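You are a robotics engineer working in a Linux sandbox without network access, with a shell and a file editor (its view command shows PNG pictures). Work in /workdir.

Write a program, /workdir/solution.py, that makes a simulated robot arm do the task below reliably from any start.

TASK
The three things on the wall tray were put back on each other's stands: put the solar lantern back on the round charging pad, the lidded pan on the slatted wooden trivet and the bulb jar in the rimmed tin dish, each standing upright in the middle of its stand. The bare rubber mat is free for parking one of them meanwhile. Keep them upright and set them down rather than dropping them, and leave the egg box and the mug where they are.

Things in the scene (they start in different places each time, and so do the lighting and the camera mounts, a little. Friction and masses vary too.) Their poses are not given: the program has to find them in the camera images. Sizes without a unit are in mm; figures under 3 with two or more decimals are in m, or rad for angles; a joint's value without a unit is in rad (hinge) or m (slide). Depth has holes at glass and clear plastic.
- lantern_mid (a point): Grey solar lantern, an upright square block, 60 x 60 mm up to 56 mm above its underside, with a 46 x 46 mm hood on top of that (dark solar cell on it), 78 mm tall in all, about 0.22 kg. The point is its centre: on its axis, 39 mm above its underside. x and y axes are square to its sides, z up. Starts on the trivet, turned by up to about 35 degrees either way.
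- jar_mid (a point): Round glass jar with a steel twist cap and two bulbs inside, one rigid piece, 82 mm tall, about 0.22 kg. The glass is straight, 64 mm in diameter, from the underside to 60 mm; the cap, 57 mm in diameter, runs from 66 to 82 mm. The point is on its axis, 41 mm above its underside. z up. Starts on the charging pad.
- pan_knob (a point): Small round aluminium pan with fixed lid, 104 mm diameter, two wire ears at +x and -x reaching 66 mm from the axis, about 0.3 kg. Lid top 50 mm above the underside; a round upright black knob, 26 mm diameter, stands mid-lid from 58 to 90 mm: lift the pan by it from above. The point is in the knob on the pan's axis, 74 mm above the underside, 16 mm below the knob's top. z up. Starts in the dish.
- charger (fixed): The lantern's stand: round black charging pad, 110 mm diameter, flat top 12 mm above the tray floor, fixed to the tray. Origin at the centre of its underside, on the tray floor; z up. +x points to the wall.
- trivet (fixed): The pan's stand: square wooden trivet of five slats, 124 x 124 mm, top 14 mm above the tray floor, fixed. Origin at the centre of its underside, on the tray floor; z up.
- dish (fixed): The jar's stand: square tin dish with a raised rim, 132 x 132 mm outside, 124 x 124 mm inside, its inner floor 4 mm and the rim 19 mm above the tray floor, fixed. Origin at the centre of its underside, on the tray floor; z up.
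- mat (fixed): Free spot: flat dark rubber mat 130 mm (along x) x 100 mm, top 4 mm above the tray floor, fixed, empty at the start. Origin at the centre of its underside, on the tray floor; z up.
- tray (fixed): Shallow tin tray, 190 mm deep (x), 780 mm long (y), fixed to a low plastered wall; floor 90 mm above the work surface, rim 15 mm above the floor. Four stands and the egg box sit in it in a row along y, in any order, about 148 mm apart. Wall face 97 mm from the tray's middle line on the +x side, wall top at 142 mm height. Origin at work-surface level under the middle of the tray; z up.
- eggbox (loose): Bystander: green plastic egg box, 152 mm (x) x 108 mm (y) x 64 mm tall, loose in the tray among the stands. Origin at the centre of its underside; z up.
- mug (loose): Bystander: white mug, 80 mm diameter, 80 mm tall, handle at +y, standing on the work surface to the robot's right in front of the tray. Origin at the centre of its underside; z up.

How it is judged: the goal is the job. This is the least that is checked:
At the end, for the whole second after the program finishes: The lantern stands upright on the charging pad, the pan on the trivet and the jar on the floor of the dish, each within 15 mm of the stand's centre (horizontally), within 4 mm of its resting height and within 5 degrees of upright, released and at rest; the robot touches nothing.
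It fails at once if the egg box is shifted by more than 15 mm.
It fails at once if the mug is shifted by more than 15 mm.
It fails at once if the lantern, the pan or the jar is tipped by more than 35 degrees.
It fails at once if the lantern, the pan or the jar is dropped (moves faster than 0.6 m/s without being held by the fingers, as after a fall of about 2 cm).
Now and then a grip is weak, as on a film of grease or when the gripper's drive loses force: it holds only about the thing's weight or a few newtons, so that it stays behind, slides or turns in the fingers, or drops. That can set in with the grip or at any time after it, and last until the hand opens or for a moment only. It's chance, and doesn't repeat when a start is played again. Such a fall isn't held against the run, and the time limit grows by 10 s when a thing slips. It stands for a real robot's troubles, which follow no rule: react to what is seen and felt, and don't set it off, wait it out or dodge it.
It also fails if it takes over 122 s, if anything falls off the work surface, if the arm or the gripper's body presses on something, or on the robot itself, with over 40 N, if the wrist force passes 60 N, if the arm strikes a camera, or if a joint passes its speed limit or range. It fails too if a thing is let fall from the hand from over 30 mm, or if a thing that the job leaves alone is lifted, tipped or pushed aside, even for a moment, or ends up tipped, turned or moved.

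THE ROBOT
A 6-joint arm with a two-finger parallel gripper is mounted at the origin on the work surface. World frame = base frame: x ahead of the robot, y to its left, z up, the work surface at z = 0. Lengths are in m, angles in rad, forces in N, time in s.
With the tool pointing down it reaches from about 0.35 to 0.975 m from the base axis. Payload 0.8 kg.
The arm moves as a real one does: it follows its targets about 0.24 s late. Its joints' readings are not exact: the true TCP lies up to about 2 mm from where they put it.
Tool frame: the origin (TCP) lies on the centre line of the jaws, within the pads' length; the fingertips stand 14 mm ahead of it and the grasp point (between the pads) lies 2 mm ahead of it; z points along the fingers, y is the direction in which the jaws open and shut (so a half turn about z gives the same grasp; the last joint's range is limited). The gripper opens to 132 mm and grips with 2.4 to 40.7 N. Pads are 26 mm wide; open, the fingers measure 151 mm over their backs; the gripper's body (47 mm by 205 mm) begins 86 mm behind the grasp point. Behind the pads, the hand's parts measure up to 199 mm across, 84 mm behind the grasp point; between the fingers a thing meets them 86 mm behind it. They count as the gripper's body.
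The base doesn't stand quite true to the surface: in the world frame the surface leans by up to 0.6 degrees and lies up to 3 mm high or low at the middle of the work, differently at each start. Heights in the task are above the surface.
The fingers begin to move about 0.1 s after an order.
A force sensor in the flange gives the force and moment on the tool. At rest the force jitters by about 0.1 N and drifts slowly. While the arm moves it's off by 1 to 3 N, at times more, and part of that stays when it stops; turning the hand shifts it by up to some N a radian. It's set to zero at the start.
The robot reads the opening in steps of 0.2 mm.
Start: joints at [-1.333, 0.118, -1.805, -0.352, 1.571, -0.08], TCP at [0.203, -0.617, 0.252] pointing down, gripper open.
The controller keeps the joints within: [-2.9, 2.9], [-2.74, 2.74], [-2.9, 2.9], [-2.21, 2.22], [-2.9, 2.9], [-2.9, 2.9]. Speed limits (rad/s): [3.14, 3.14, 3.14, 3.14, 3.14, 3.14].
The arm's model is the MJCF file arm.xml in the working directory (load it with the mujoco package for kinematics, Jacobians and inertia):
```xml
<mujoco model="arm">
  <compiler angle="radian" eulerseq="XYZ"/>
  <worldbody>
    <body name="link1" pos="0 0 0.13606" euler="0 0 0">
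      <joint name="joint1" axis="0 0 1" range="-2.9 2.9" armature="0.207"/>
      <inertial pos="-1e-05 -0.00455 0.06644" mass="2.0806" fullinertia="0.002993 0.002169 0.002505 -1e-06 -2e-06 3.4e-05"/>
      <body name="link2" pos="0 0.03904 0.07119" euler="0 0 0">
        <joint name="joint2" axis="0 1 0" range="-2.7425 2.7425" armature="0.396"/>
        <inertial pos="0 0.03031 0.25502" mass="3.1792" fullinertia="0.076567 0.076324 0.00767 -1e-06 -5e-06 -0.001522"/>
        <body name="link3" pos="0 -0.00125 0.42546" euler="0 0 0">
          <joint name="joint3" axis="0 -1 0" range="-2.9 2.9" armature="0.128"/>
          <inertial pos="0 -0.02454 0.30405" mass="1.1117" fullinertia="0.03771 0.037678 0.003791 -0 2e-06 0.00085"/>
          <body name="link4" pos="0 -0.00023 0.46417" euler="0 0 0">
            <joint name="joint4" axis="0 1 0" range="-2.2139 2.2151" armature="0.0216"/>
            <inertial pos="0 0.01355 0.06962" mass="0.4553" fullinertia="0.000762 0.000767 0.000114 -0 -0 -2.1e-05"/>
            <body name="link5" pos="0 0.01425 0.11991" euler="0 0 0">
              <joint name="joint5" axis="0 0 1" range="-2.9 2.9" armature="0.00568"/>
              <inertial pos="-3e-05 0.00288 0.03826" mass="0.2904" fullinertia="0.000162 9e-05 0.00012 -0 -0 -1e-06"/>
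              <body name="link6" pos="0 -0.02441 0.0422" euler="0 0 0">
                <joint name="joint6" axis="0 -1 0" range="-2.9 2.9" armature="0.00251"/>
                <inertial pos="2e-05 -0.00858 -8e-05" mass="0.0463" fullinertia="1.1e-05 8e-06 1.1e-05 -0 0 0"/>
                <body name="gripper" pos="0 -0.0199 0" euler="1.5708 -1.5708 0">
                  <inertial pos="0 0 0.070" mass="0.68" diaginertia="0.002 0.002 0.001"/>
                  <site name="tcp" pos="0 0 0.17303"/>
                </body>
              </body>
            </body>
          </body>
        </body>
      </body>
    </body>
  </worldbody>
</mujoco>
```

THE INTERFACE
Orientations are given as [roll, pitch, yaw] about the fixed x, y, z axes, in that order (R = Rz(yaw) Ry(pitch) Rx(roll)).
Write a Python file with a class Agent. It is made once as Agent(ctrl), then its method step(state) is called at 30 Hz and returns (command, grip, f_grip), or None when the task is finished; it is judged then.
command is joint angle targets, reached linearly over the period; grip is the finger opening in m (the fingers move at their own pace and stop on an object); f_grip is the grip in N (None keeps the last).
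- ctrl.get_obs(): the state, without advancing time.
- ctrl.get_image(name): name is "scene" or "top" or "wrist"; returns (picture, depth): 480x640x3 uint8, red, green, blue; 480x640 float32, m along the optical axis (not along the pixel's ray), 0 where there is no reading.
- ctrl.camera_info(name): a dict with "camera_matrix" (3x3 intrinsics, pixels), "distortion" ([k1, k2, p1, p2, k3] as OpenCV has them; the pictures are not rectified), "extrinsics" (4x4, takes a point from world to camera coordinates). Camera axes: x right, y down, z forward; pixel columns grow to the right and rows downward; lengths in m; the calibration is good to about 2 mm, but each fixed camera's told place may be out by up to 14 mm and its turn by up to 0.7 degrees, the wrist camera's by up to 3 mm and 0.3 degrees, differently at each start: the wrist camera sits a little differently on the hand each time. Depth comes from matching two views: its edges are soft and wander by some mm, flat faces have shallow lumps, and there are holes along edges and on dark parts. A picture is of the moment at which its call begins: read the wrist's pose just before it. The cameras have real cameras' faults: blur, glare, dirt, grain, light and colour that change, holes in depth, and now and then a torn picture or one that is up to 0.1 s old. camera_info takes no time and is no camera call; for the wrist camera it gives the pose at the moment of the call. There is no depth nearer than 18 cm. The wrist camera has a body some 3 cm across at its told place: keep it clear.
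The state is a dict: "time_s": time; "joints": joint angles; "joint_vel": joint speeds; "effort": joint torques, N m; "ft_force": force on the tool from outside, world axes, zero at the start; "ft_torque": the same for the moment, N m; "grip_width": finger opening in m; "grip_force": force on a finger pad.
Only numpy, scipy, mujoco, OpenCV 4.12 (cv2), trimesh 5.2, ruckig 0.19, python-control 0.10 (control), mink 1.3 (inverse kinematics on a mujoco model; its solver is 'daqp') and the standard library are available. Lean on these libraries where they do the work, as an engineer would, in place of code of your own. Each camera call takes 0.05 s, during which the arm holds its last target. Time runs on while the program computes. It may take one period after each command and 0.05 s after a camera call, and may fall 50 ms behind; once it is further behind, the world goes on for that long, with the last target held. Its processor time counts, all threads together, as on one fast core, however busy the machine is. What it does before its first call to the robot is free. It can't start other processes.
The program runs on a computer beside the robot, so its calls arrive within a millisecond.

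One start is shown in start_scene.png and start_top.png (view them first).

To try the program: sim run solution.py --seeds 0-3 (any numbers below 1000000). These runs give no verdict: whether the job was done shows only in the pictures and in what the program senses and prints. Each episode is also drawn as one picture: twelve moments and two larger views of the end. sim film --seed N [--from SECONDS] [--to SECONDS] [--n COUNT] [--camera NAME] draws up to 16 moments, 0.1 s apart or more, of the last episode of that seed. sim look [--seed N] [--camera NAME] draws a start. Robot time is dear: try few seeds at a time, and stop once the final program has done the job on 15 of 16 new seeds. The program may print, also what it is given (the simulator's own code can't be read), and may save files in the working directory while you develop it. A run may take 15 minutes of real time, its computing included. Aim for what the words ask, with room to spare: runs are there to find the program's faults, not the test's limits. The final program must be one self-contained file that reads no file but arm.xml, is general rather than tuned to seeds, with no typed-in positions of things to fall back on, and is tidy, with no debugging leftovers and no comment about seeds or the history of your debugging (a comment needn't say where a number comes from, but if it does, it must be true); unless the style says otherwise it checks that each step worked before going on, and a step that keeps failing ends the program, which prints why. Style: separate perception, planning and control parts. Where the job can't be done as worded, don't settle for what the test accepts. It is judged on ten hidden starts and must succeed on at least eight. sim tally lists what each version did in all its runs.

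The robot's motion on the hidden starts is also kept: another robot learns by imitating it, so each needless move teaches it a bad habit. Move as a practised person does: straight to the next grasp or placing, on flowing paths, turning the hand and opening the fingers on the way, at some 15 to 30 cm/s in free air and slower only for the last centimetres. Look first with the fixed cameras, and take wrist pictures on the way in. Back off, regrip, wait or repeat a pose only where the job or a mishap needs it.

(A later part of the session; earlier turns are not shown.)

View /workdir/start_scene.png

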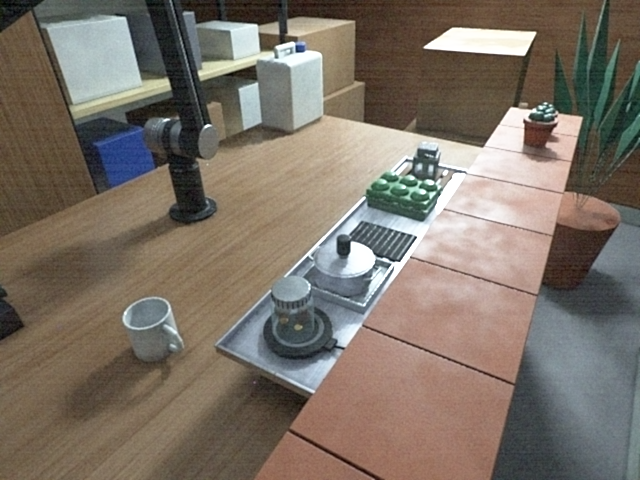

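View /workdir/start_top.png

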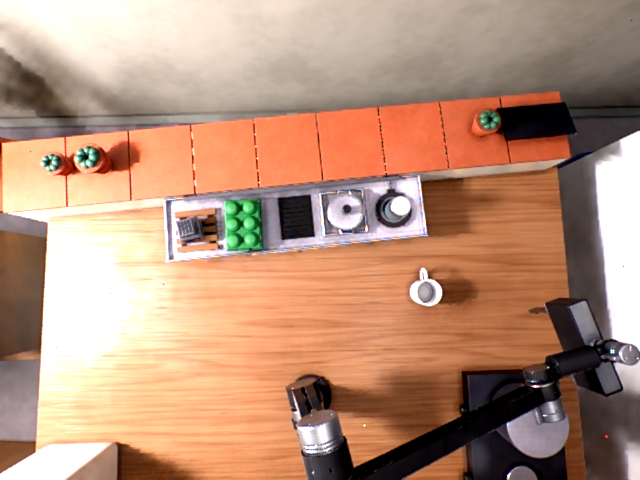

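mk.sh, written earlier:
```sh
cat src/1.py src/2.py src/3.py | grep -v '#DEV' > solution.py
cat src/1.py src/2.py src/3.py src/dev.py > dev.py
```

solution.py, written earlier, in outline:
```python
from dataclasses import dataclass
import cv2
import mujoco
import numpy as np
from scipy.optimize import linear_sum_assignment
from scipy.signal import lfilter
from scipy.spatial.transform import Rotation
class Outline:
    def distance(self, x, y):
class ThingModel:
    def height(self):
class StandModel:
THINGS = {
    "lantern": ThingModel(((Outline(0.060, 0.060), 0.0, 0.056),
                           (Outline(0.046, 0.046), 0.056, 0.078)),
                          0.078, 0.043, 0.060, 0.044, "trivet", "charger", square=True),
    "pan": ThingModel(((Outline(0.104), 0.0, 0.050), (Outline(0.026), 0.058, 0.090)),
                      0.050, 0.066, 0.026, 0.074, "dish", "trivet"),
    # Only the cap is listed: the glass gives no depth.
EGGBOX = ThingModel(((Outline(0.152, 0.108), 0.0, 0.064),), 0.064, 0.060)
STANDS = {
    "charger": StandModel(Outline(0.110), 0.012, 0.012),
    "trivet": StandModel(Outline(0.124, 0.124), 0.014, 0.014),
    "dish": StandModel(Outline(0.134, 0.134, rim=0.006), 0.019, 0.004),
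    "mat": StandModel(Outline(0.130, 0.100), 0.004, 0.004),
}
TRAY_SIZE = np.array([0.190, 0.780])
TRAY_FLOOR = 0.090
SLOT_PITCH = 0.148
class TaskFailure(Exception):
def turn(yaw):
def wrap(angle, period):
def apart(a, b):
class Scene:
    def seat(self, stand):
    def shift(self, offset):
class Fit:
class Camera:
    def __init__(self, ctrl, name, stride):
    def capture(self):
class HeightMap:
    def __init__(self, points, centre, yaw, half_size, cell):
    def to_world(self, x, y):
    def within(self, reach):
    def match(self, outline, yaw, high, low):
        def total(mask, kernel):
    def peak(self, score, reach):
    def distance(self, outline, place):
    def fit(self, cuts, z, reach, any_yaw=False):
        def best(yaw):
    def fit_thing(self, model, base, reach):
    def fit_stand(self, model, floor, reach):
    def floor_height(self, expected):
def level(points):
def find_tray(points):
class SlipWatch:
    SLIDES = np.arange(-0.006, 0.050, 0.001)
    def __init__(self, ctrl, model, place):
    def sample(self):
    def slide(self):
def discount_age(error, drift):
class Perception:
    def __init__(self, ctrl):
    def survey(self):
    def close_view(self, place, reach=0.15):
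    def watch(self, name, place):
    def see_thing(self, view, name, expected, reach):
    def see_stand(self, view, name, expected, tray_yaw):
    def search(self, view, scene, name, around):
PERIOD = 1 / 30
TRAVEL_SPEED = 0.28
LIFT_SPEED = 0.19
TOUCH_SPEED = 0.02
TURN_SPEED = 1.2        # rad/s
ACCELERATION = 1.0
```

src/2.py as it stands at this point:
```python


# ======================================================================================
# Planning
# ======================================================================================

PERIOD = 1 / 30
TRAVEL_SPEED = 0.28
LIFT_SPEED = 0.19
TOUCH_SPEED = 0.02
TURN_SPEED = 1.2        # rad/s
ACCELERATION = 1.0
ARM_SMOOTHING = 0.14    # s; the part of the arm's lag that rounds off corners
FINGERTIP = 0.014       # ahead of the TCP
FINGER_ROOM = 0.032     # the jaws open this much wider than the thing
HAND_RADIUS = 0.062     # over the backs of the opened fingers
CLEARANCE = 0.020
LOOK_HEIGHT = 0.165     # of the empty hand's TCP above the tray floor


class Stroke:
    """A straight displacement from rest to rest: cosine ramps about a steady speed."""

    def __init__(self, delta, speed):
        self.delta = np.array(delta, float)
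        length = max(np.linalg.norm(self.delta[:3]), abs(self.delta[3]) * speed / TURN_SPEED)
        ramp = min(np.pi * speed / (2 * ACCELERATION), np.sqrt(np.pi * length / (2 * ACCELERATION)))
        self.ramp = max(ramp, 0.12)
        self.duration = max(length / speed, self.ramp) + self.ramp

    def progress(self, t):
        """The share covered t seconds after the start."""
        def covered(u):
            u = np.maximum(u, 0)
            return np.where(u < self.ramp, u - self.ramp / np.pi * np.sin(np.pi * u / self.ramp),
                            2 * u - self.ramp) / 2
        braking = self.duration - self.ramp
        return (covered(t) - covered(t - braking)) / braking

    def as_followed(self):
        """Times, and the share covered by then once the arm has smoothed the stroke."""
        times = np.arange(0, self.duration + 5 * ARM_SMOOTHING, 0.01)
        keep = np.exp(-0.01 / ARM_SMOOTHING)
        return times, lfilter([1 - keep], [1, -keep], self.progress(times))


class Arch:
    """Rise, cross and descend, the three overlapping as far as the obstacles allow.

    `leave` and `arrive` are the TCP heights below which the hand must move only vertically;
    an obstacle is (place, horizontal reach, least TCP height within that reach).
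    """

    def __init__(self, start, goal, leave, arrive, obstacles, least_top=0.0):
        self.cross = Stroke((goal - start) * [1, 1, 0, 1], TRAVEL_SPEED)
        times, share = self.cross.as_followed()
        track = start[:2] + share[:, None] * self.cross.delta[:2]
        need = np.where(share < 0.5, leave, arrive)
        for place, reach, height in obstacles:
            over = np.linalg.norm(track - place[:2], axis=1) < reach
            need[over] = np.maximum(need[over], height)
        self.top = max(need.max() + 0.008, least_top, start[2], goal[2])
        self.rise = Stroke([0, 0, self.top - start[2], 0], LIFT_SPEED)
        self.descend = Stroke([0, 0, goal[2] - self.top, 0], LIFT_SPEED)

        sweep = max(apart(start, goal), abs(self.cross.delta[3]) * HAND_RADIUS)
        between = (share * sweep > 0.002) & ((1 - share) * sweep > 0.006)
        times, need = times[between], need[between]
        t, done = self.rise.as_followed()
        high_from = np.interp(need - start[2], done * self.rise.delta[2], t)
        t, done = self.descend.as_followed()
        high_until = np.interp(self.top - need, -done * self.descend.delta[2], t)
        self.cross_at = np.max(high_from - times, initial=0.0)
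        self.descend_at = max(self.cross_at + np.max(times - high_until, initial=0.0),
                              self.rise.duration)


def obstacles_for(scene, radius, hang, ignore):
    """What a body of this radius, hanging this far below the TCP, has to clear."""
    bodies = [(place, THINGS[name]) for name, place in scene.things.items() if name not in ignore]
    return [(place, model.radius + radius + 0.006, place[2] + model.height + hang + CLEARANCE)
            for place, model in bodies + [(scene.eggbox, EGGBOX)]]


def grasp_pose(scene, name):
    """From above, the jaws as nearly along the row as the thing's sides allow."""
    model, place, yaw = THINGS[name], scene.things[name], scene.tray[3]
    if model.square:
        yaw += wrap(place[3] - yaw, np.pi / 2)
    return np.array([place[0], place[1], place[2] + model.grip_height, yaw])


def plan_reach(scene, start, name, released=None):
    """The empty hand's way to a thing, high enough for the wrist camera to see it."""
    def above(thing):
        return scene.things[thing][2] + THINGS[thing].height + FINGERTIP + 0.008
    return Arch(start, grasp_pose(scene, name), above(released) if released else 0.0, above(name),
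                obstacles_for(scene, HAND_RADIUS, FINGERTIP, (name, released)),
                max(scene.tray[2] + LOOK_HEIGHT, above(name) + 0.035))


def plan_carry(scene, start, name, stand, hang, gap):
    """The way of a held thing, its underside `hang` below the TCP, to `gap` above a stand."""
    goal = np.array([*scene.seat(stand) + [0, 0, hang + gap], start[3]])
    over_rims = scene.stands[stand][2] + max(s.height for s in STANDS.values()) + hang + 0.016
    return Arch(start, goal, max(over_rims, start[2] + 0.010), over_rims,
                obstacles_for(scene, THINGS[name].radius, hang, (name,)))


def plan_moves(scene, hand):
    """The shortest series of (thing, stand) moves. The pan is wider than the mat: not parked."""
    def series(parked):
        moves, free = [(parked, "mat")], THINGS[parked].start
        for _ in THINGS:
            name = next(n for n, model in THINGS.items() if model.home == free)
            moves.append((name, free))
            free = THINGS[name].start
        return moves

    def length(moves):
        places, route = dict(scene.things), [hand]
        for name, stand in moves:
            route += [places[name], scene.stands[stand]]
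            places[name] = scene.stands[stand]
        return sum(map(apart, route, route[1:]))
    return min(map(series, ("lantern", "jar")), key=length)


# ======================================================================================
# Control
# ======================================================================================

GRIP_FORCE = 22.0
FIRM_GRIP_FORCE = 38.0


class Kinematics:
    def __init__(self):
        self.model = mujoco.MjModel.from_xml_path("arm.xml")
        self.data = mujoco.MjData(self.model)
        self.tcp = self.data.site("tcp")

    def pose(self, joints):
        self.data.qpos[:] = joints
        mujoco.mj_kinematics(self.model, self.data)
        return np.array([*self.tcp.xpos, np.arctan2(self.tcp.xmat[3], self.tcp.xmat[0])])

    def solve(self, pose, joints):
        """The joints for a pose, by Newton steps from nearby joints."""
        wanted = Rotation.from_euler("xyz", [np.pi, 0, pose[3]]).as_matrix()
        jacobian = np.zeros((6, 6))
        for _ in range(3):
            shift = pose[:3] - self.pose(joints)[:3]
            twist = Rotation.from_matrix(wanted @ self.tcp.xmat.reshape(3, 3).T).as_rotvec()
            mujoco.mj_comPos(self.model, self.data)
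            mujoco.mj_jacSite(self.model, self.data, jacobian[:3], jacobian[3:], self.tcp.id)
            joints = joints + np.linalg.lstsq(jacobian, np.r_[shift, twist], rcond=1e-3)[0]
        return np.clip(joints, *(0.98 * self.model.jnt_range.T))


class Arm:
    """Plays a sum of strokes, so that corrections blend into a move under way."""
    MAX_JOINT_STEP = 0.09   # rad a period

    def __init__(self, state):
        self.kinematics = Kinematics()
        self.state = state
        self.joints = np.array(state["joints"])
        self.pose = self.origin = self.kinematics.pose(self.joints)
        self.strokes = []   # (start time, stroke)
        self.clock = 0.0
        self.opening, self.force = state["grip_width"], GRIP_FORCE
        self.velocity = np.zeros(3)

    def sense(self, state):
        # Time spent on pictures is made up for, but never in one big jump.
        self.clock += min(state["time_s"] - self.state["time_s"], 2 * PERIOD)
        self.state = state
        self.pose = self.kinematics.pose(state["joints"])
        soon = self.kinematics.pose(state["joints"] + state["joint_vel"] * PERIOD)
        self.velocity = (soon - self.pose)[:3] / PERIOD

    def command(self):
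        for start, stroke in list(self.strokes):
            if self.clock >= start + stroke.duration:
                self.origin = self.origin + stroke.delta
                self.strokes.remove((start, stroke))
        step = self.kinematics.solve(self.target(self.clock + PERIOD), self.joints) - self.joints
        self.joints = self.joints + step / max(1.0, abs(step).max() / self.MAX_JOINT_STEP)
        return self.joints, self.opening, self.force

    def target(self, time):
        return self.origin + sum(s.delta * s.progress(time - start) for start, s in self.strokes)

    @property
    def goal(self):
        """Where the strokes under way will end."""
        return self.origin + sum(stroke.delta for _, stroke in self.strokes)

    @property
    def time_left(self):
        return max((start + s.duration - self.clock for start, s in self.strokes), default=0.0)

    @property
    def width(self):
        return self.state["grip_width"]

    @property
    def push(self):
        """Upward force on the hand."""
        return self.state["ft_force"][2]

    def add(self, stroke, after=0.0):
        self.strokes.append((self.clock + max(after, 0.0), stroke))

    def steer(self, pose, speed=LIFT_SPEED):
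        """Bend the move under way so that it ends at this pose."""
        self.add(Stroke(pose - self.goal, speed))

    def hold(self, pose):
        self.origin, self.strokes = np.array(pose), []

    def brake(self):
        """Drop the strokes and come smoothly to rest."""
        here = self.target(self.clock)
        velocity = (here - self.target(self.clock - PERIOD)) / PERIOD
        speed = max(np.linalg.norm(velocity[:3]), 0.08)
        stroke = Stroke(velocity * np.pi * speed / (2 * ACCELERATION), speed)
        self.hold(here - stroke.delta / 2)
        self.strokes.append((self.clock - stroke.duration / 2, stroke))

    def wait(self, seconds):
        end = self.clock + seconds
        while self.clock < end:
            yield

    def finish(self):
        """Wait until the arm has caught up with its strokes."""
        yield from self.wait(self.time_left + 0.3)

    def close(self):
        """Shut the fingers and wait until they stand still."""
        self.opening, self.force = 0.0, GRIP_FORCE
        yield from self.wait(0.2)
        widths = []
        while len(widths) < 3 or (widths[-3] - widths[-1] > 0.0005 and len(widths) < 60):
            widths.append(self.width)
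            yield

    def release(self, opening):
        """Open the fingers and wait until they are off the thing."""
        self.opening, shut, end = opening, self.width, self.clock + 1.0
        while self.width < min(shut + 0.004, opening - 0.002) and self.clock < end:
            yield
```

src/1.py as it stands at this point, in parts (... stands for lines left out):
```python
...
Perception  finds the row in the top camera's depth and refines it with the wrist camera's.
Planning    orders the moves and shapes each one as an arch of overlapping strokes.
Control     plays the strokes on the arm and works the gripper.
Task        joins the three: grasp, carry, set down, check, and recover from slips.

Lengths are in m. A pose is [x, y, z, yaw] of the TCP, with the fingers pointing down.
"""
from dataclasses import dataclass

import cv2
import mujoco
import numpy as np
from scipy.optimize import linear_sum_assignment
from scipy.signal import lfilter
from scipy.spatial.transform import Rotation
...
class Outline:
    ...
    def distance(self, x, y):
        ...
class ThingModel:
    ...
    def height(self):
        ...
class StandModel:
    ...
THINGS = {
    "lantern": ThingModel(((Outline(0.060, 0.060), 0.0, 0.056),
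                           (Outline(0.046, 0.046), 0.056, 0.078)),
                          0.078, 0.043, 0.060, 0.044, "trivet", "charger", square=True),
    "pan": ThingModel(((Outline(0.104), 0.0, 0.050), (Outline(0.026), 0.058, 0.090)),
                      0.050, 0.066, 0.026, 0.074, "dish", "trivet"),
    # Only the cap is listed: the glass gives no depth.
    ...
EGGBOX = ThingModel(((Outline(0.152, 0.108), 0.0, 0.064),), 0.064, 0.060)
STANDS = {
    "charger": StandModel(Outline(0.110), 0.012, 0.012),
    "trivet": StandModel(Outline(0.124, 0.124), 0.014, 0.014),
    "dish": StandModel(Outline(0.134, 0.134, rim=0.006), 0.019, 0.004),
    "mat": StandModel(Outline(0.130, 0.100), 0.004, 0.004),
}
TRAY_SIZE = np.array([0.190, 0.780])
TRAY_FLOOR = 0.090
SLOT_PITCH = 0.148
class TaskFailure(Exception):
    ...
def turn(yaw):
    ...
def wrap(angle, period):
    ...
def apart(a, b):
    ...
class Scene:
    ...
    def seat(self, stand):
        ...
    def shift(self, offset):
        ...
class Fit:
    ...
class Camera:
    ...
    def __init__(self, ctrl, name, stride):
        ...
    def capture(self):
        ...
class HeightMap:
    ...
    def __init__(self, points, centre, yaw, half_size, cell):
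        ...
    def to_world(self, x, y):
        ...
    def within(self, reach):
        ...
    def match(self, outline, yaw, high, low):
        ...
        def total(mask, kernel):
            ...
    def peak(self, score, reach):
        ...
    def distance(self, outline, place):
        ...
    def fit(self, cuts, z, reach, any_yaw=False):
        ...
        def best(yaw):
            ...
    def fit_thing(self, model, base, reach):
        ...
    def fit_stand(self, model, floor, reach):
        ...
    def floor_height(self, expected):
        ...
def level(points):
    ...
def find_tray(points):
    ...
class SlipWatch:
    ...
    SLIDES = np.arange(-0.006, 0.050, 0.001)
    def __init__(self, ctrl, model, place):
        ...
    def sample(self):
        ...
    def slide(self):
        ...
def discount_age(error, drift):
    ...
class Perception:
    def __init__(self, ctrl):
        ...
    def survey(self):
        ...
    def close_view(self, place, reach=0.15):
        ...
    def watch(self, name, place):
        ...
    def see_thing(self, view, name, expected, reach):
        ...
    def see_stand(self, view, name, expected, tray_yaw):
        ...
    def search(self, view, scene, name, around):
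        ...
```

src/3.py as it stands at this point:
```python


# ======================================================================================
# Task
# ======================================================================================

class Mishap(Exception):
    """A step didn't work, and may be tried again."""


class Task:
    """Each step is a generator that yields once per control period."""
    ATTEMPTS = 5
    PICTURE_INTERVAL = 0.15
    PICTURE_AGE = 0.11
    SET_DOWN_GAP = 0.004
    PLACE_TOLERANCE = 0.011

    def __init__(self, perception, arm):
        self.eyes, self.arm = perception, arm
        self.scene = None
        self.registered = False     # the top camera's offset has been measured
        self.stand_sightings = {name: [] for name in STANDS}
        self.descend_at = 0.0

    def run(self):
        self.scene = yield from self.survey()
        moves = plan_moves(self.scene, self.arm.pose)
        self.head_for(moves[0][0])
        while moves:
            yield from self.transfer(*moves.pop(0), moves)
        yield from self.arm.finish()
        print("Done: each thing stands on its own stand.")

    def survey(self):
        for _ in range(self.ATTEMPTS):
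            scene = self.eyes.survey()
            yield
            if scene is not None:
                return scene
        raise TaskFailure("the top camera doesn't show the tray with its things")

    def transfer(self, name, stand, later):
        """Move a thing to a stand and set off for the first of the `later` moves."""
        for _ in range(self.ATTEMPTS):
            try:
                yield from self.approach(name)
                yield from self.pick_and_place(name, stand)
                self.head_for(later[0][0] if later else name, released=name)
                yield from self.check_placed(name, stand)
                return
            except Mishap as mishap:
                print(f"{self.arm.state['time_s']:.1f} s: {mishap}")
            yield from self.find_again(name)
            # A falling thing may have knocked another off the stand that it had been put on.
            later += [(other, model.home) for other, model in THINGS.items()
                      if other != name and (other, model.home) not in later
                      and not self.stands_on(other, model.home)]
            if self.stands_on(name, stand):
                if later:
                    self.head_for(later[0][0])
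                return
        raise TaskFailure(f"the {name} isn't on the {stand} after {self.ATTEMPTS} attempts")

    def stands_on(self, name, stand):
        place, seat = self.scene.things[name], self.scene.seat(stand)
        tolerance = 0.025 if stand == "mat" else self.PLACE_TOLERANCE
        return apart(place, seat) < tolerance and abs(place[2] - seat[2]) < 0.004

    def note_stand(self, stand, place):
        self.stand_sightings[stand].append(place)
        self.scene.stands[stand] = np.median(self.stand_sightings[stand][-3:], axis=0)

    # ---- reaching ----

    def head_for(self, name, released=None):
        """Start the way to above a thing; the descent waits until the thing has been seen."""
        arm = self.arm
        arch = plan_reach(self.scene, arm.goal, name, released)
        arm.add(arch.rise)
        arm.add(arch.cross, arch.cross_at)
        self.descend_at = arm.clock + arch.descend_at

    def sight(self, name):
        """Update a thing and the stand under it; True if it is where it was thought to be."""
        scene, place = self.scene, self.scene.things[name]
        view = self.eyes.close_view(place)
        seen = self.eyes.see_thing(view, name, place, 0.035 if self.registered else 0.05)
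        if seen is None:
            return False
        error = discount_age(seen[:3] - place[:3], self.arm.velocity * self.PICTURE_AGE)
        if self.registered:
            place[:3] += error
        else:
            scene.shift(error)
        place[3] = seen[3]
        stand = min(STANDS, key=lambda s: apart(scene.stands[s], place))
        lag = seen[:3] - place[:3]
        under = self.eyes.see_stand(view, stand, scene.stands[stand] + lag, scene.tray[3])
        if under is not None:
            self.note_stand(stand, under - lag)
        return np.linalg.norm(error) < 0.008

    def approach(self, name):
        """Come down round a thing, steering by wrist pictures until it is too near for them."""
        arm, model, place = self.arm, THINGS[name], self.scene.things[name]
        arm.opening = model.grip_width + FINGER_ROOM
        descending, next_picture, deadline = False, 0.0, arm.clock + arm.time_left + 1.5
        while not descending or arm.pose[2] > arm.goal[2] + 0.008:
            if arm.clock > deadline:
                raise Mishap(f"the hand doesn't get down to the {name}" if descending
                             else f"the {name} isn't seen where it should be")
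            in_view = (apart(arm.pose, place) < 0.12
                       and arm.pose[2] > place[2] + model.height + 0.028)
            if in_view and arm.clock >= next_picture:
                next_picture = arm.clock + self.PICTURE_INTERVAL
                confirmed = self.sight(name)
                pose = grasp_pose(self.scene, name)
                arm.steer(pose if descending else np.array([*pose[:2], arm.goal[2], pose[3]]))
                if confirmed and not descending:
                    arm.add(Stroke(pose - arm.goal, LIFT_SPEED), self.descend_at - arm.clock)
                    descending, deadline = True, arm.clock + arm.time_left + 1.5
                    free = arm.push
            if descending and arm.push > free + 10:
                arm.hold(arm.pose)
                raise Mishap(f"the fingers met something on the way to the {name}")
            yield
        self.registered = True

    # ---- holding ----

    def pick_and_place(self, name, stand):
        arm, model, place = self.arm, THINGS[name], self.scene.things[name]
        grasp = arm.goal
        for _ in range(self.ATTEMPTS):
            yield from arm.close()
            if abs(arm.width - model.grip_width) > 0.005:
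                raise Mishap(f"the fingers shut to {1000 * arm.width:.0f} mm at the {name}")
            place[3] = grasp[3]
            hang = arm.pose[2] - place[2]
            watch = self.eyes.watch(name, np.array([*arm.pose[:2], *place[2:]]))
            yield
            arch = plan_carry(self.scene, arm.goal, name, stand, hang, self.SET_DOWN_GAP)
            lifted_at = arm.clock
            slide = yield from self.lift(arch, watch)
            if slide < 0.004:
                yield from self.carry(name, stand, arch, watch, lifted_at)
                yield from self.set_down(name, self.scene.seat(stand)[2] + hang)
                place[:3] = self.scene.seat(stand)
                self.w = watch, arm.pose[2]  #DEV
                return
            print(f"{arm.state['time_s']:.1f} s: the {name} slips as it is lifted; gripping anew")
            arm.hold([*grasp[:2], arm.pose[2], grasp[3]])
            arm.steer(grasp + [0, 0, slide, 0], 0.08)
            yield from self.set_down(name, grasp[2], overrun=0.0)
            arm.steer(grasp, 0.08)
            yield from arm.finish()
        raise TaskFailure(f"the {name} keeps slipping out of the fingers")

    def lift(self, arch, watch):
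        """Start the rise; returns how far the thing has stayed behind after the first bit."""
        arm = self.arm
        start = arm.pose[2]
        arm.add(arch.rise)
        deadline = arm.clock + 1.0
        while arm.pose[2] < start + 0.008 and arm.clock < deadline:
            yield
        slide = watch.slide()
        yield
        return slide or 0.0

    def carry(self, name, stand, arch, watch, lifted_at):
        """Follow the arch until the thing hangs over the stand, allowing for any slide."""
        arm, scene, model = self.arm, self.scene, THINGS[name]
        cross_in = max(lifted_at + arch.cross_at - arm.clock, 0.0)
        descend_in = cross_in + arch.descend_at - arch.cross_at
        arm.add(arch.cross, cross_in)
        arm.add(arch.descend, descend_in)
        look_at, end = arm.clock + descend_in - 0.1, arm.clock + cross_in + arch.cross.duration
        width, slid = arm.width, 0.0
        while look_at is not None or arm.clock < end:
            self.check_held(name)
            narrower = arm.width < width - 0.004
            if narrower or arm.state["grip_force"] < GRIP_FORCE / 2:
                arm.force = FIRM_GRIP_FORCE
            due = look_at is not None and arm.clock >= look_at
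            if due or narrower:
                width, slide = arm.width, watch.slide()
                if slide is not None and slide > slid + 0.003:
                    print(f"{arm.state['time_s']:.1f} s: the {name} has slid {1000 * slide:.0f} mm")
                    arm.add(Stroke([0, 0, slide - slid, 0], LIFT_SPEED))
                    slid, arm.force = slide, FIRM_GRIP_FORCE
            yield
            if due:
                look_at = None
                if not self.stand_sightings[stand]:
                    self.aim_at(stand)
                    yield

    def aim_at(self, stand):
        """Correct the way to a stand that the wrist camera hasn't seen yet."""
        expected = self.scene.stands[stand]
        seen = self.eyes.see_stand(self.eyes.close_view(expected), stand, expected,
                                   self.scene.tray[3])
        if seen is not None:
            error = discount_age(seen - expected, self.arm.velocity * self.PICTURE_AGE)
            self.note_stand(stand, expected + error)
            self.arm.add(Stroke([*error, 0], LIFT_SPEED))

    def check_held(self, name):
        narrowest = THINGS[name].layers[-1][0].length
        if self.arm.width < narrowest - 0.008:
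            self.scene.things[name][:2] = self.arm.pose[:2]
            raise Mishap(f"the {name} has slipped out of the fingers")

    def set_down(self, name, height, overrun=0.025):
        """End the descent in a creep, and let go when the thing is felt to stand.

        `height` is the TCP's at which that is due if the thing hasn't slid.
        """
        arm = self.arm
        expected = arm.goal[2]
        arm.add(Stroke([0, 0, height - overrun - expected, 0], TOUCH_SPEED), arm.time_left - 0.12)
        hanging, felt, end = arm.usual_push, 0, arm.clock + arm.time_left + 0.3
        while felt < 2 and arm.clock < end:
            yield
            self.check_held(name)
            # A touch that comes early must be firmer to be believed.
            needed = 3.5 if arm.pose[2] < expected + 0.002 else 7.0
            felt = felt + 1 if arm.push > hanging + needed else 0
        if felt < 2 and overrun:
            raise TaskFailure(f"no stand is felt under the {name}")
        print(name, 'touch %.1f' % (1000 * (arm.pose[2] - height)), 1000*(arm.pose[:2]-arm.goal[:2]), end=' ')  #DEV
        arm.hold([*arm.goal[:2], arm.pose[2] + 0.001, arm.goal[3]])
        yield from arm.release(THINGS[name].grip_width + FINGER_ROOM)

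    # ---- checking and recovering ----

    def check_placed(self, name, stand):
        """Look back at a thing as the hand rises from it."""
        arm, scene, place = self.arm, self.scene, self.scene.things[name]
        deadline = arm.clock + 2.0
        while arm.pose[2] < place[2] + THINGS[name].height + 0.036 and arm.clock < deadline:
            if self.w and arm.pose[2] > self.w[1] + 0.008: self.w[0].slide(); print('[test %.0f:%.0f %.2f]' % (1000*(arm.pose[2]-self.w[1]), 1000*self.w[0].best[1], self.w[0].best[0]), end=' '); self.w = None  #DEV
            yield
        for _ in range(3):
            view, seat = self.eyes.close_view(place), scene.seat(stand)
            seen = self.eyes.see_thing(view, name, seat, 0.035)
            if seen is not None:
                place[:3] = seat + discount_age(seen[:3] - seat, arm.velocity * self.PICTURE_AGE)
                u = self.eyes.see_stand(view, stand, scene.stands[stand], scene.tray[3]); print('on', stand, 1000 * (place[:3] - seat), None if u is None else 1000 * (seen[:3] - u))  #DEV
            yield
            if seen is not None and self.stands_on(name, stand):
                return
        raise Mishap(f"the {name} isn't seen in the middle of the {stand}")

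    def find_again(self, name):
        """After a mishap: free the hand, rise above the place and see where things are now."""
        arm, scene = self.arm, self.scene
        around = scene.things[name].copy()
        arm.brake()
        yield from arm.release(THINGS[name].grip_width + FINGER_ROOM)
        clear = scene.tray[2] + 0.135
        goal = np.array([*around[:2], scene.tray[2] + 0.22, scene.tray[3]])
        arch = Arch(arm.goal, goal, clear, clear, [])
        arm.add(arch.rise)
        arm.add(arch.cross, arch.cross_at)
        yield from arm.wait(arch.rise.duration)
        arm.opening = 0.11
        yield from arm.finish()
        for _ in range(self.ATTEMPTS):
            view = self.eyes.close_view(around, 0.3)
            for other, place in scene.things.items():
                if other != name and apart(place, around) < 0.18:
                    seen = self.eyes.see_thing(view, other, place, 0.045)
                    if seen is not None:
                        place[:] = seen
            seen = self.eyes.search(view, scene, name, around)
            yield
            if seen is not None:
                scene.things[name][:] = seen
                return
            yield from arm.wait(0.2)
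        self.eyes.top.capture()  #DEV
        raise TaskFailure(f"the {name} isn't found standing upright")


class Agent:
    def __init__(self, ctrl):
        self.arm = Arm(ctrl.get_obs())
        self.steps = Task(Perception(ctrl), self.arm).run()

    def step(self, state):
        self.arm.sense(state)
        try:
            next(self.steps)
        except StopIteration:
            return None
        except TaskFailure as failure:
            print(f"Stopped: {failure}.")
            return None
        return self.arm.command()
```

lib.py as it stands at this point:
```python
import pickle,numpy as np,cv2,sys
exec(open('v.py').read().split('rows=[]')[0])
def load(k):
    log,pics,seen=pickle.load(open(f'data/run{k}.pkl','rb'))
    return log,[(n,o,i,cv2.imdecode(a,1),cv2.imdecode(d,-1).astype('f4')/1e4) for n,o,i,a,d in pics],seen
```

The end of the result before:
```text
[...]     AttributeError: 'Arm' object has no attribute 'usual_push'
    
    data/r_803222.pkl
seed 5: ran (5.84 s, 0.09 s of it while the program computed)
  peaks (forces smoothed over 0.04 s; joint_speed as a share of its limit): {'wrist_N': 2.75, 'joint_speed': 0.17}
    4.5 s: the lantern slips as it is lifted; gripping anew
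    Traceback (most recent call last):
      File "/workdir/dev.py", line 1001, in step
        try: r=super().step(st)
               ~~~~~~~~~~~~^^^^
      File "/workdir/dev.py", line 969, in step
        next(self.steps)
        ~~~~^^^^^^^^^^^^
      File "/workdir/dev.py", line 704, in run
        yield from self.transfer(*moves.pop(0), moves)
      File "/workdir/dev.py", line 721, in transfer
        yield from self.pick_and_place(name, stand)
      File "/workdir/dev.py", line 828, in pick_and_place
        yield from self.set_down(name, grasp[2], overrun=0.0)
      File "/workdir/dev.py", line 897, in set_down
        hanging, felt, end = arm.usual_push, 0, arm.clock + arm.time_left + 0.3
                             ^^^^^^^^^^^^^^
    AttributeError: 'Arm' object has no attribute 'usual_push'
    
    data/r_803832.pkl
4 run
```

```bash
cd /workdir; python - <<'E'
s=open('src/2.py').read()
s=s.replace("        self.velocity = np.zeros(3)\n","        self.velocity = np.zeros(3)\n        self.pushes = deque(maxlen=20)\n")
s=s.replace("        soon = self.kin","        self.pushes.append(self.push)\n        soon = self.kin")
s=s.replace("    def add(self",'''    @property
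    def usual_push(self):
        return float(np.median(self.pushes))

    def add(self''')
open('src/2.py','w').write(s)
s=open('src/1.py').read().replace("from dataclasses","from collections import deque\nfrom dataclasses");open('src/1.py','w').write(s)
s=open('src/3.py').read().replace("                    free = arm.push\n","").replace("arm.push > free + 10","arm.push > arm.usual_push + 10");open('src/3.py','w').write(s)
E
cat > seen.py <<'E'
from lib import *
np.set_printoptions(precision=1)
for k in sys.argv[1:]:
    print('--',k)
    for t,n,s,r in pickle.load(open(f'data/run{k}.pkl','rb'))[2]: print('%.2f'%t,n,np.round(s,3).tolist() if n!='slide' else '%.2f %.3f %.2f'%s,'' if r is None else r*[1e3,1e3,1e3,57.3][:len(r)])
E
python seen.py 2 3 4 5; python plot.py 5
```

View /workdir/pics/w.png

View /workdir/pics/plot.png

```text
-- 2
2.18 jar [0.995, 0.0] [ 494.2 -164.3  101.8    0. ]
2.18 charger [0.462, 0.036] [ 494.5 -167.1   89.7]
2.37 jar [0.994, 0.0] [ 497.3 -155.1  100.8    0. ]
2.37 charger [0.448, 0.04] [ 497.5 -157.8   88.7]
2.55 jar [0.989, 0.0] [ 494.6 -163.9  102.2    0. ]
2.55 charger [0.41, 0.046] [ 495.9 -167.    90.3]
2.73 jar [0.997, 0.0] [ 495.3 -163.8  102.3    0. ]
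2.73 charger [0.395, 0.044] [ 496.2 -166.9   90.4]
2.92 jar [0.992, 0.003] [ 495.1 -163.9  102.2    0. ]
2.92 charger [0.381, 0.034] [ 497.  -166.9   90.3]
4.48 slide 0.95 0.000 0.95 
5.90 slide 0.91 0.000 0.91 
5.98 mat [0.595, 0.011] [548.7 275.6  92.5]
-- 3
1.70 lantern [0.819, 0.0] [ 501.6 -313.3  104.3    9.4]
1.70 trivet [0.395, 0.176] [ 505.7 -309.3   90.2]
1.88 lantern [0.907, 0.002] [ 498.5 -321.9  104.4    7.1]
1.88 trivet [0.425, 0.161] [ 502.  -317.4   90.6]
2.07 lantern [0.882, 0.005] [ 498.9 -321.2  104.4    7.1]
2.07 trivet [0.435, 0.156] [ 502.3 -317.2   90.7]
2.25 lantern [0.881, 0.005] [ 499.9 -321.2  104.4    6.5]
2.25 trivet [0.373, 0.149] [ 502.8 -317.2   90.8]
3.78 slide 0.99 0.000 0.99 
5.23 slide 0.98 0.000 0.98 
5.32 mat [0.641, 0.01] [505.3 126.8  91.9]
-- 4
2.34 jar [0.929, 0.0] [ 550.4 -147.6  103.2    0. ]
2.34 charger [0.437, 0.046] [ 543. -144.   91.]
2.52 jar [0.998, 0.0] [ 551.7 -146.5  103.3    0. ]
2.52 charger [0.394, 0.047] [ 544.1 -143.7   91. ]
2.71 jar [0.997, 0.0] [ 552.7 -145.9  103.5    0. ]
2.71 charger [0.342, 0.053] [ 544.6 -143.5   91.1]
2.89 jar [0.991, 0.0] [ 552.8 -146.   103.5    0. ]
2.89 charger [0.288, 0.054] [ 546.3 -143.8   91.1]
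3.08 jar [0.998, 0.0] [ 553.  -146.4  103.7    0. ]
3.08 charger [0.271, 0.06] [ 547.5 -143.7   91.1]
4.67 slide 0.98 0.000 0.98 
5.46 slide 0.93 0.000 0.93 
5.54 mat [0.794, 0.003] [ 539.9 -315.7   92.2]
-- 5
2.31 lantern [0.789, 0.006] [ 549.1 -113.3   98.6   25.7]
2.31 trivet [0.344, 0.177] [ 542.3 -105.    84.2]
2.49 lantern [0.904, 0.002] [ 554.1 -114.7  101.9   27.1]
2.49 trivet [0.384, 0.159] [ 546.9 -105.6   87.5]
2.67 lantern [0.832, 0.003] [ 546.1 -134.7  101.6   22.4]
2.67 trivet [0.433, 0.139] [ 539.7 -126.3   87.4]
2.86 lantern [0.865, 0.006] [ 554.1 -130.4   97.3   25.5]
2.86 trivet [0.397, 0.131] [ 547.7 -121.5   83.1]
4.46 slide 0.81 0.013 -0.31
```

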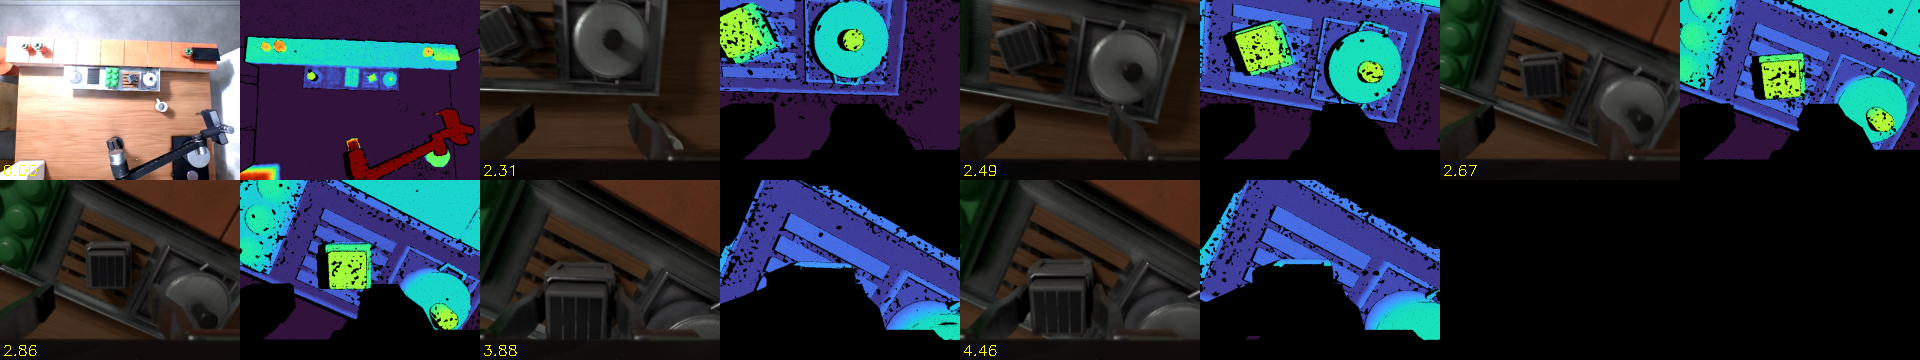

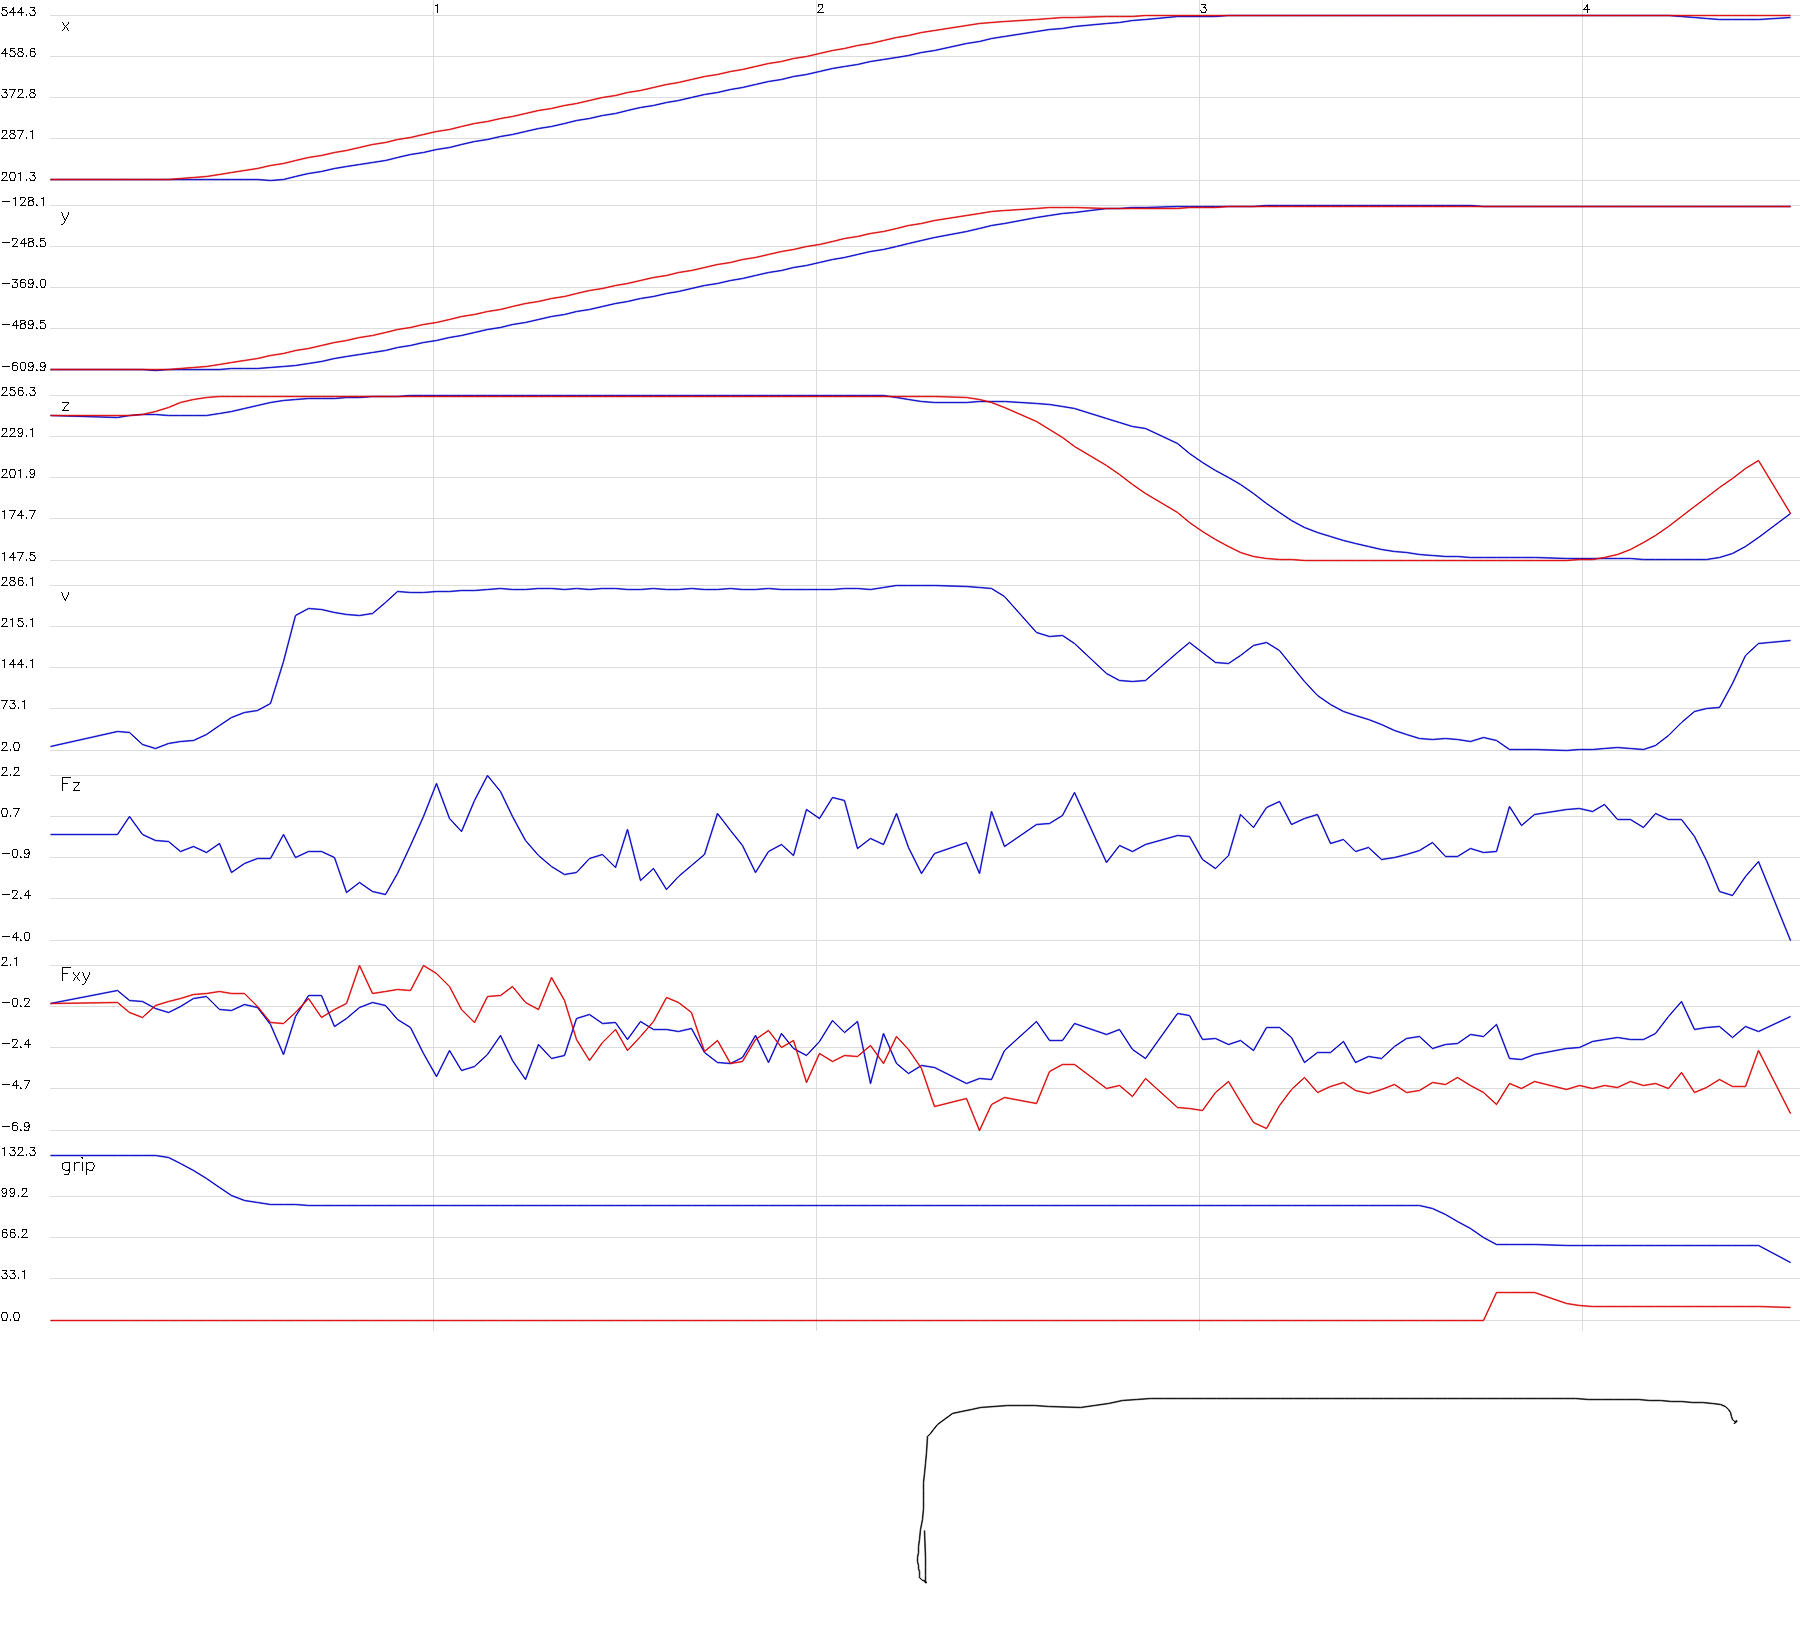

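```bash
cd /workdir; cat > v4.py <<'E'
from lib import *
import solution as S
from scipy.optimize import least_squares
K=S.Kinematics();m=K.model;D=K.data
log=load(0)[0]
q=log[0][0]['joints'];C=[];G=[]
for l in log:
    q=K.solve(l[2],q);C.append(q);D.qpos[:]=l[0]['joints'];D.qvel[:]=0;mujoco.mj_forward(m,D);G.append(D.qfrc_bias.copy())
C=np.array(C);Q=np.array([l[0]['joints'] for l in log]);t=np.array([l[0]['time_s'] for l in log]);E=np.array([l[0]['effort'] for l in log])-G
np.set_printoptions(precision=1,linewidth=200)
for a,b in((13.7,16.2),):
  k0=np.searchsorted(t,a)
  for k in range(k0,np.searchsorted(t,b)):
    K.pose(Q[k]);print('%.2f'%t[k],(C[k]-C[k0])[1:4]*1e3,(Q[k]-C[k0])[1:4]*1e3,E[k,1:4].round(2).tolist(),(log[k][1]-log[k][2])[:2]*1e3,round(log[k][1][2]*1e3,1),round(K.tcp.xmat[2]*57.3,1))
E
sh mk.sh; python v4.py
```

```text
13.72 [0. 0. 0.] [-12.5  -6.3   4.8] [4.65, 3.8, 0.36] [-2.3 -6.8] 260.9 -0.0
13.75 [ 2.6 -2.4 -5. ] [-10.6  -4.8   4.9] [4.67, 3.78, 0.23] [-2.1 -6.4] 260.7 0.0
13.78 [  6.1  -6.4 -12.5] [-8.9 -3.6  4.8] [5.1, 3.73, -0.16] [-1.9 -6.5] 260.5 0.0
13.87 [ 14.9 -20.  -35. ] [-4.2 -2.5  2. ] [5.07, 3.11, -0.64] [-1.2 -4.5] 258.9 -0.0
13.90 [ 19.9 -29.  -48.9] [-2.2 -2.9  0.3] [4.85, 2.3, -0.78] [-0.9 -2.8] 257.8 -0.0
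13.93 [ 25.3 -38.5 -63.8] [-0.  -3.2 -2.5] [4.98, 0.24, -0.86] [-0.4 -0.7] 256.9 -0.0
13.97 [ 31.2 -47.8 -79. ] [ 2.6 -3.  -8.2] [5.06, -3.15, -0.83] [1.  1.3] 256.4 0.1
14.05 [  44.8  -64.7 -109.5] [ 10.6  -6.1 -32.7] [6.27, -5.58, -0.15] [5.5 2.3] 253.9 0.9
14.08 [  52.3  -72.6 -124.9] [ 14.3 -11.4 -40.3] [5.9, -5.18, -0.32] [5.4 1.7] 249.9 0.8
14.12 [  60.2  -80.2 -140.4] [ 18.3 -18.8 -47.5] [5.7, -4.27, -0.61] [4.3 1.1] 244.4 0.6
14.15 [  68.2  -87.7 -155.9] [ 23.2 -27.  -57.3] [5.35, -3.73, -0.74] [3.4 0.7] 238.3 0.4
14.23 [  85.  -102.1 -187.1] [ 38.1 -46.1 -88.5] [4.59, -3.56, -0.71] [2.8 0.6] 223.7 0.3
14.27 [  93.6 -109.1 -202.6] [  43.8  -53.1 -100.1] [4.61, -3.42, -0.81] [2.6 0.6] 218.2 0.2
14.30 [ 101.8 -115.4 -217.2] [  49.5  -59.6 -112. ] [5.15, -3.43, -0.86] [2.5 0.7] 213.1 0.2
14.33 [ 109.2 -120.7 -229.9] [  55.7  -65.7 -126.2] [5.54, -3.86, -0.65] [3.  0.8] 208.3 0.3
14.37 [ 115.3 -124.9 -240.3] [  62.7  -71.8 -141. ] [5.5, -4.22, -0.58] [3.6 1. ] 203.2 0.4
14.40 [ 120.  -128.  -247.9] [  70.1  -78.5 -155.3] [5.42, -4.16, -0.56] [3.8 1. ] 197.5 0.4
14.43 [ 123.  -129.9 -252.9] [  77.8  -85.6 -168.6] [5.01, -3.72, -0.67] [3.5 1. ] 191.2 0.3
14.47 [ 124.6 -130.9 -255.5] [  85.3  -92.6 -181.1] [4.52, -3.26, -0.82] [2.9 1. ] 184.9 0.2
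14.50 [ 125.2 -131.3 -256.4] [  92.4  -99.  -192.8] [4.15, -2.98, -0.93] [2.3 1. ] 179.2 0.1
14.53 [ 125.2 -131.3 -256.5] [  98.7 -104.4 -203.6] [4.12, -2.89, -0.91] [2.1 0.9] 174.3 0.0
14.57 [ 125.2 -131.3 -256.5] [ 104.2 -108.8 -213.5] [4.12, -3.0, -0.88] [2.  0.9] 170.4 0.0
14.60 [ 125.2 -131.3 -256.5] [ 108.6 -112.4 -222.3] [4.31, -3.23, -0.83] [2.1 0.9] 167.2 0.1
14.63 [ 125.2 -131.3 -256.5] [ 112.2 -115.5 -229.6] [4.54, -3.29, -0.76] [2.1 0.9] 164.7 0.1
14.67 [ 125.2 -131.3 -256.5] [ 115.  -118.2 -235.3] [4.62, -3.35, -0.78] [1.9 0.9] 162.5 0.1
14.70 [ 125.2 -131.3 -256.5] [ 117.3 -120.6 -239.8] [4.63, -3.33, -0.77] [1.7 0.8] 160.6 0.1
14.73 [ 125.2 -131.3 -256.5] [ 119.1 -122.6 -243.4] [4.69, -3.31, -0.76] [1.4 0.8] 159.1 0.1
14.77 [ 125.2 -131.3 -256.5] [ 120.5 -124.2 -246.3] [4.72, -3.36, -0.75] [1.2 0.8] 157.9 0.1
14.80 [ 125.2 -131.3 -256.5] [ 121.5 -125.5 -248.7] [4.79, -3.38, -0.75] [1.1 0.8] 157.0 0.1
14.83 [ 125.2 -131.3 -256.5] [ 122.3 -126.5 -250.6] [4.89, -3.47, -0.76] [1.  0.8] 156.3 0.1
14.87 [ 125.2 -131.3 -256.5] [ 122.9 -127.3 -252. ] [4.97, -3.48, -0.77] [0.9 0.8] 155.7 0.1
14.90 [ 125.2 -131.3 -256.5] [ 123.3 -128.  -253.1] [4.98, -3.51, -0.71] [0.7 0.9] 155.3 0.1
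14.93 [ 125.2 -131.3 -256.5] [ 123.7 -128.6 -253.9] [5.03, -3.55, -0.72] [0.6 0.9] 154.9 0.1
14.97 [ 125.2 -131.3 -256.5] [ 123.9 -129.1 -254.5] [4.97, -3.53, -0.72] [0.5 0.9] 154.6 0.1
15.00 [ 125.2 -131.3 -256.5] [ 124.2 -129.5 -255.4] [5.02, -3.51, -0.7] [0.3 1.7] 154.3 0.1
15.03 [ 125.2 -131.3 -256.5] [ 124.2 -129.5 -255.5] [5.26, -3.75, -0.71] [0.3 1.7] 154.3 0.1
15.07 [ 125.2 -131.3 -256.5] [ 124.2 -129.7 -255.9] [5.55, -3.75, -0.64] [0.4 1.7] 154.3 0.1
15.10 [ 125.2 -131.3 -256.5] [ 124.3 -129.7 -256.3] [5.43, -3.87, -0.63] [0.5 1.6] 154.3 0.1
15.13 [ 125.1 -131.2 -256.4] [ 124.3 -129.7 -256.5] [5.68, -3.9, -0.62] [0.5 1.6] 154.3 0.1
15.17 [ 124.4 -130.8 -255.3] [ 124.2 -129.8 -256.6] [5.75, -3.95, -0.64] [0.5 1.6] 154.3 0.1
15.20 [ 122.7 -129.7 -252.4] [ 124.3 -129.8 -256.9] [5.67, -4.03, -0.6] [0.5 1.5] 154.3 0.1
15.23 [ 119.4 -127.6 -247.1] [ 124.3 -129.8 -256.9] [5.46, -4.04, -0.47] [0.6 1.5] 154.3 0.1
15.27 [ 114.6 -124.5 -239.1] [ 124.3 -129.8 -257. ] [4.33, -3.9, -0.15] [0.6 1.5] 154.3 0.1
15.30 [ 108.2 -120.1 -228.4] [ 124.3 -129.8 -257. ] [2.22, -3.43, 0.56] [0.6 1.5] 154.3 0.1
15.33 [ 100.6 -114.7 -215.4] [ 124.3 -129.7 -256.8] [-1.16, -2.52, 0.88] [0.6 1.5] 154.3 0.1
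15.37 [  92.2 -108.4 -200.6] [ 124.3 -129.1 -254.6] [-4.63, -1.17, 1.05] [0.4 1.3] 154.3 0.0
15.40 [  83.6 -101.5 -185.1] [ 123.3 -129.  -250.4] [-5.39, 0.76, 1.09] [-0.3  0.8] 154.3 -0.1
15.48 [  66.9  -87.  -153.9] [ 114.9 -129.7 -226.9] [-6.11, 4.58, 0.53] [-5.  -1.3] 154.9 -1.0
15.52 [  58.9  -79.4 -138.3] [ 111.1 -129.6 -216.9] [-7.42, 6.2, 0.27] [-6.8 -2.3] 155.5 -1.3
15.55 [  51.1  -71.7 -122.9] [ 106.9 -128.2 -207.2] [-9.11, 7.38, 0.04] [-8.  -2.9] 157.1 -1.5
15.58 [  43.4  -64.1 -107.5] [ 101.5 -124.7 -196.8] [-9.44, 7.75, 0.02] [-8.3 -2.8] 160.4 -1.6
15.62 [ 35.4 -56.7 -92.1] [  94.9 -118.9 -186.1] [-8.37, 6.94, 0.15] [-7.5 -1.8] 165.7 -1.5
15.65 [ 27.1 -49.7 -76.8] [  87.5 -111.4 -175.2] [-7.4, 5.7, 0.33] [-6.   0.2] 172.3 -1.3
15.68 [ 18.4 -43.1 -61.5] [  79.7 -103.2 -163.2] [-6.49, 4.7, 0.49] [-4.5  3.4] 179.3 -1.1
15.72 [  9.2 -37.  -46.2] [  71.6  -95.2 -149.9] [-6.03, 4.3, 0.57] [-3.4  7.6] 186.2 -0.9
15.75 [ -0.5 -31.5 -31. ] [  63.6  -87.9 -135.5] [-6.03, 4.38, 0.51] [-2.8 13. ] 192.6 -0.9
15.78 [-10.2 -26.9 -16.6] [  55.5  -81.3 -120.5] [-6.33, 4.75, 0.48] [-2.5 18.9] 198.6 -0.9
15.87 [-28.5 -21.8   6.8] [ 34.7 -66.4 -83.4] [-5.91, 5.16, 0.4] [-1.9 28.5] 213.0 -1.0
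15.90 [-36.5 -21.7  14.8] [ 27.  -60.6 -71.3] [-5.8, 4.76, 0.52] [-0.8 33.9] 218.8 -0.9
15.93 [-43.5 -23.1  20.4] [ 19.6 -55.2 -59.7] [-6.23, 4.44, 0.55] [ 0.1 39.9] 224.2 -0.8
15.97 [-49.5 -25.8  23.7] [ 11.7 -50.8 -47.4] [-6.06, 4.52, 0.5] [ 0.4 46.4] 229.2 -0.9
16.00 [-54.5 -29.2  25.3] [  3.4 -47.6 -35.3] [-5.86, 4.81, 0.44] [ 0.4 52.4] 233.9 -0.9
16.03 [-58.9 -32.9  26. ] [ -4.7 -45.  -24.7] [-5.87, 4.75, 0.49] [ 0.8 55.8] 238.2 -0.9
16.07 [-62.8 -36.3  26.5] [-12.8 -43.2 -15.3] [-5.22, 4.64, 0.47] [ 1.3 57.4] 242.3 -0.9
16.10 [-66.4 -39.4  27. ] [-20.3 -42.   -7.5] [-5.27, 4.41, 0.52] [ 1.9 58.5] 245.9 -0.8
16.13 [-69.6 -42.2  27.4] [-27.3 -41.7  -0.9] [-5.27, 4.18, 0.55] [ 2.3 59.6] 249.0 -0.8
16.17 [-72.4 -44.6  27.8] [-33.8 -42.1   5.3] [-5.05, 3.16, 0.51] [ 2.5 60.8] 251.3 -0.8
```

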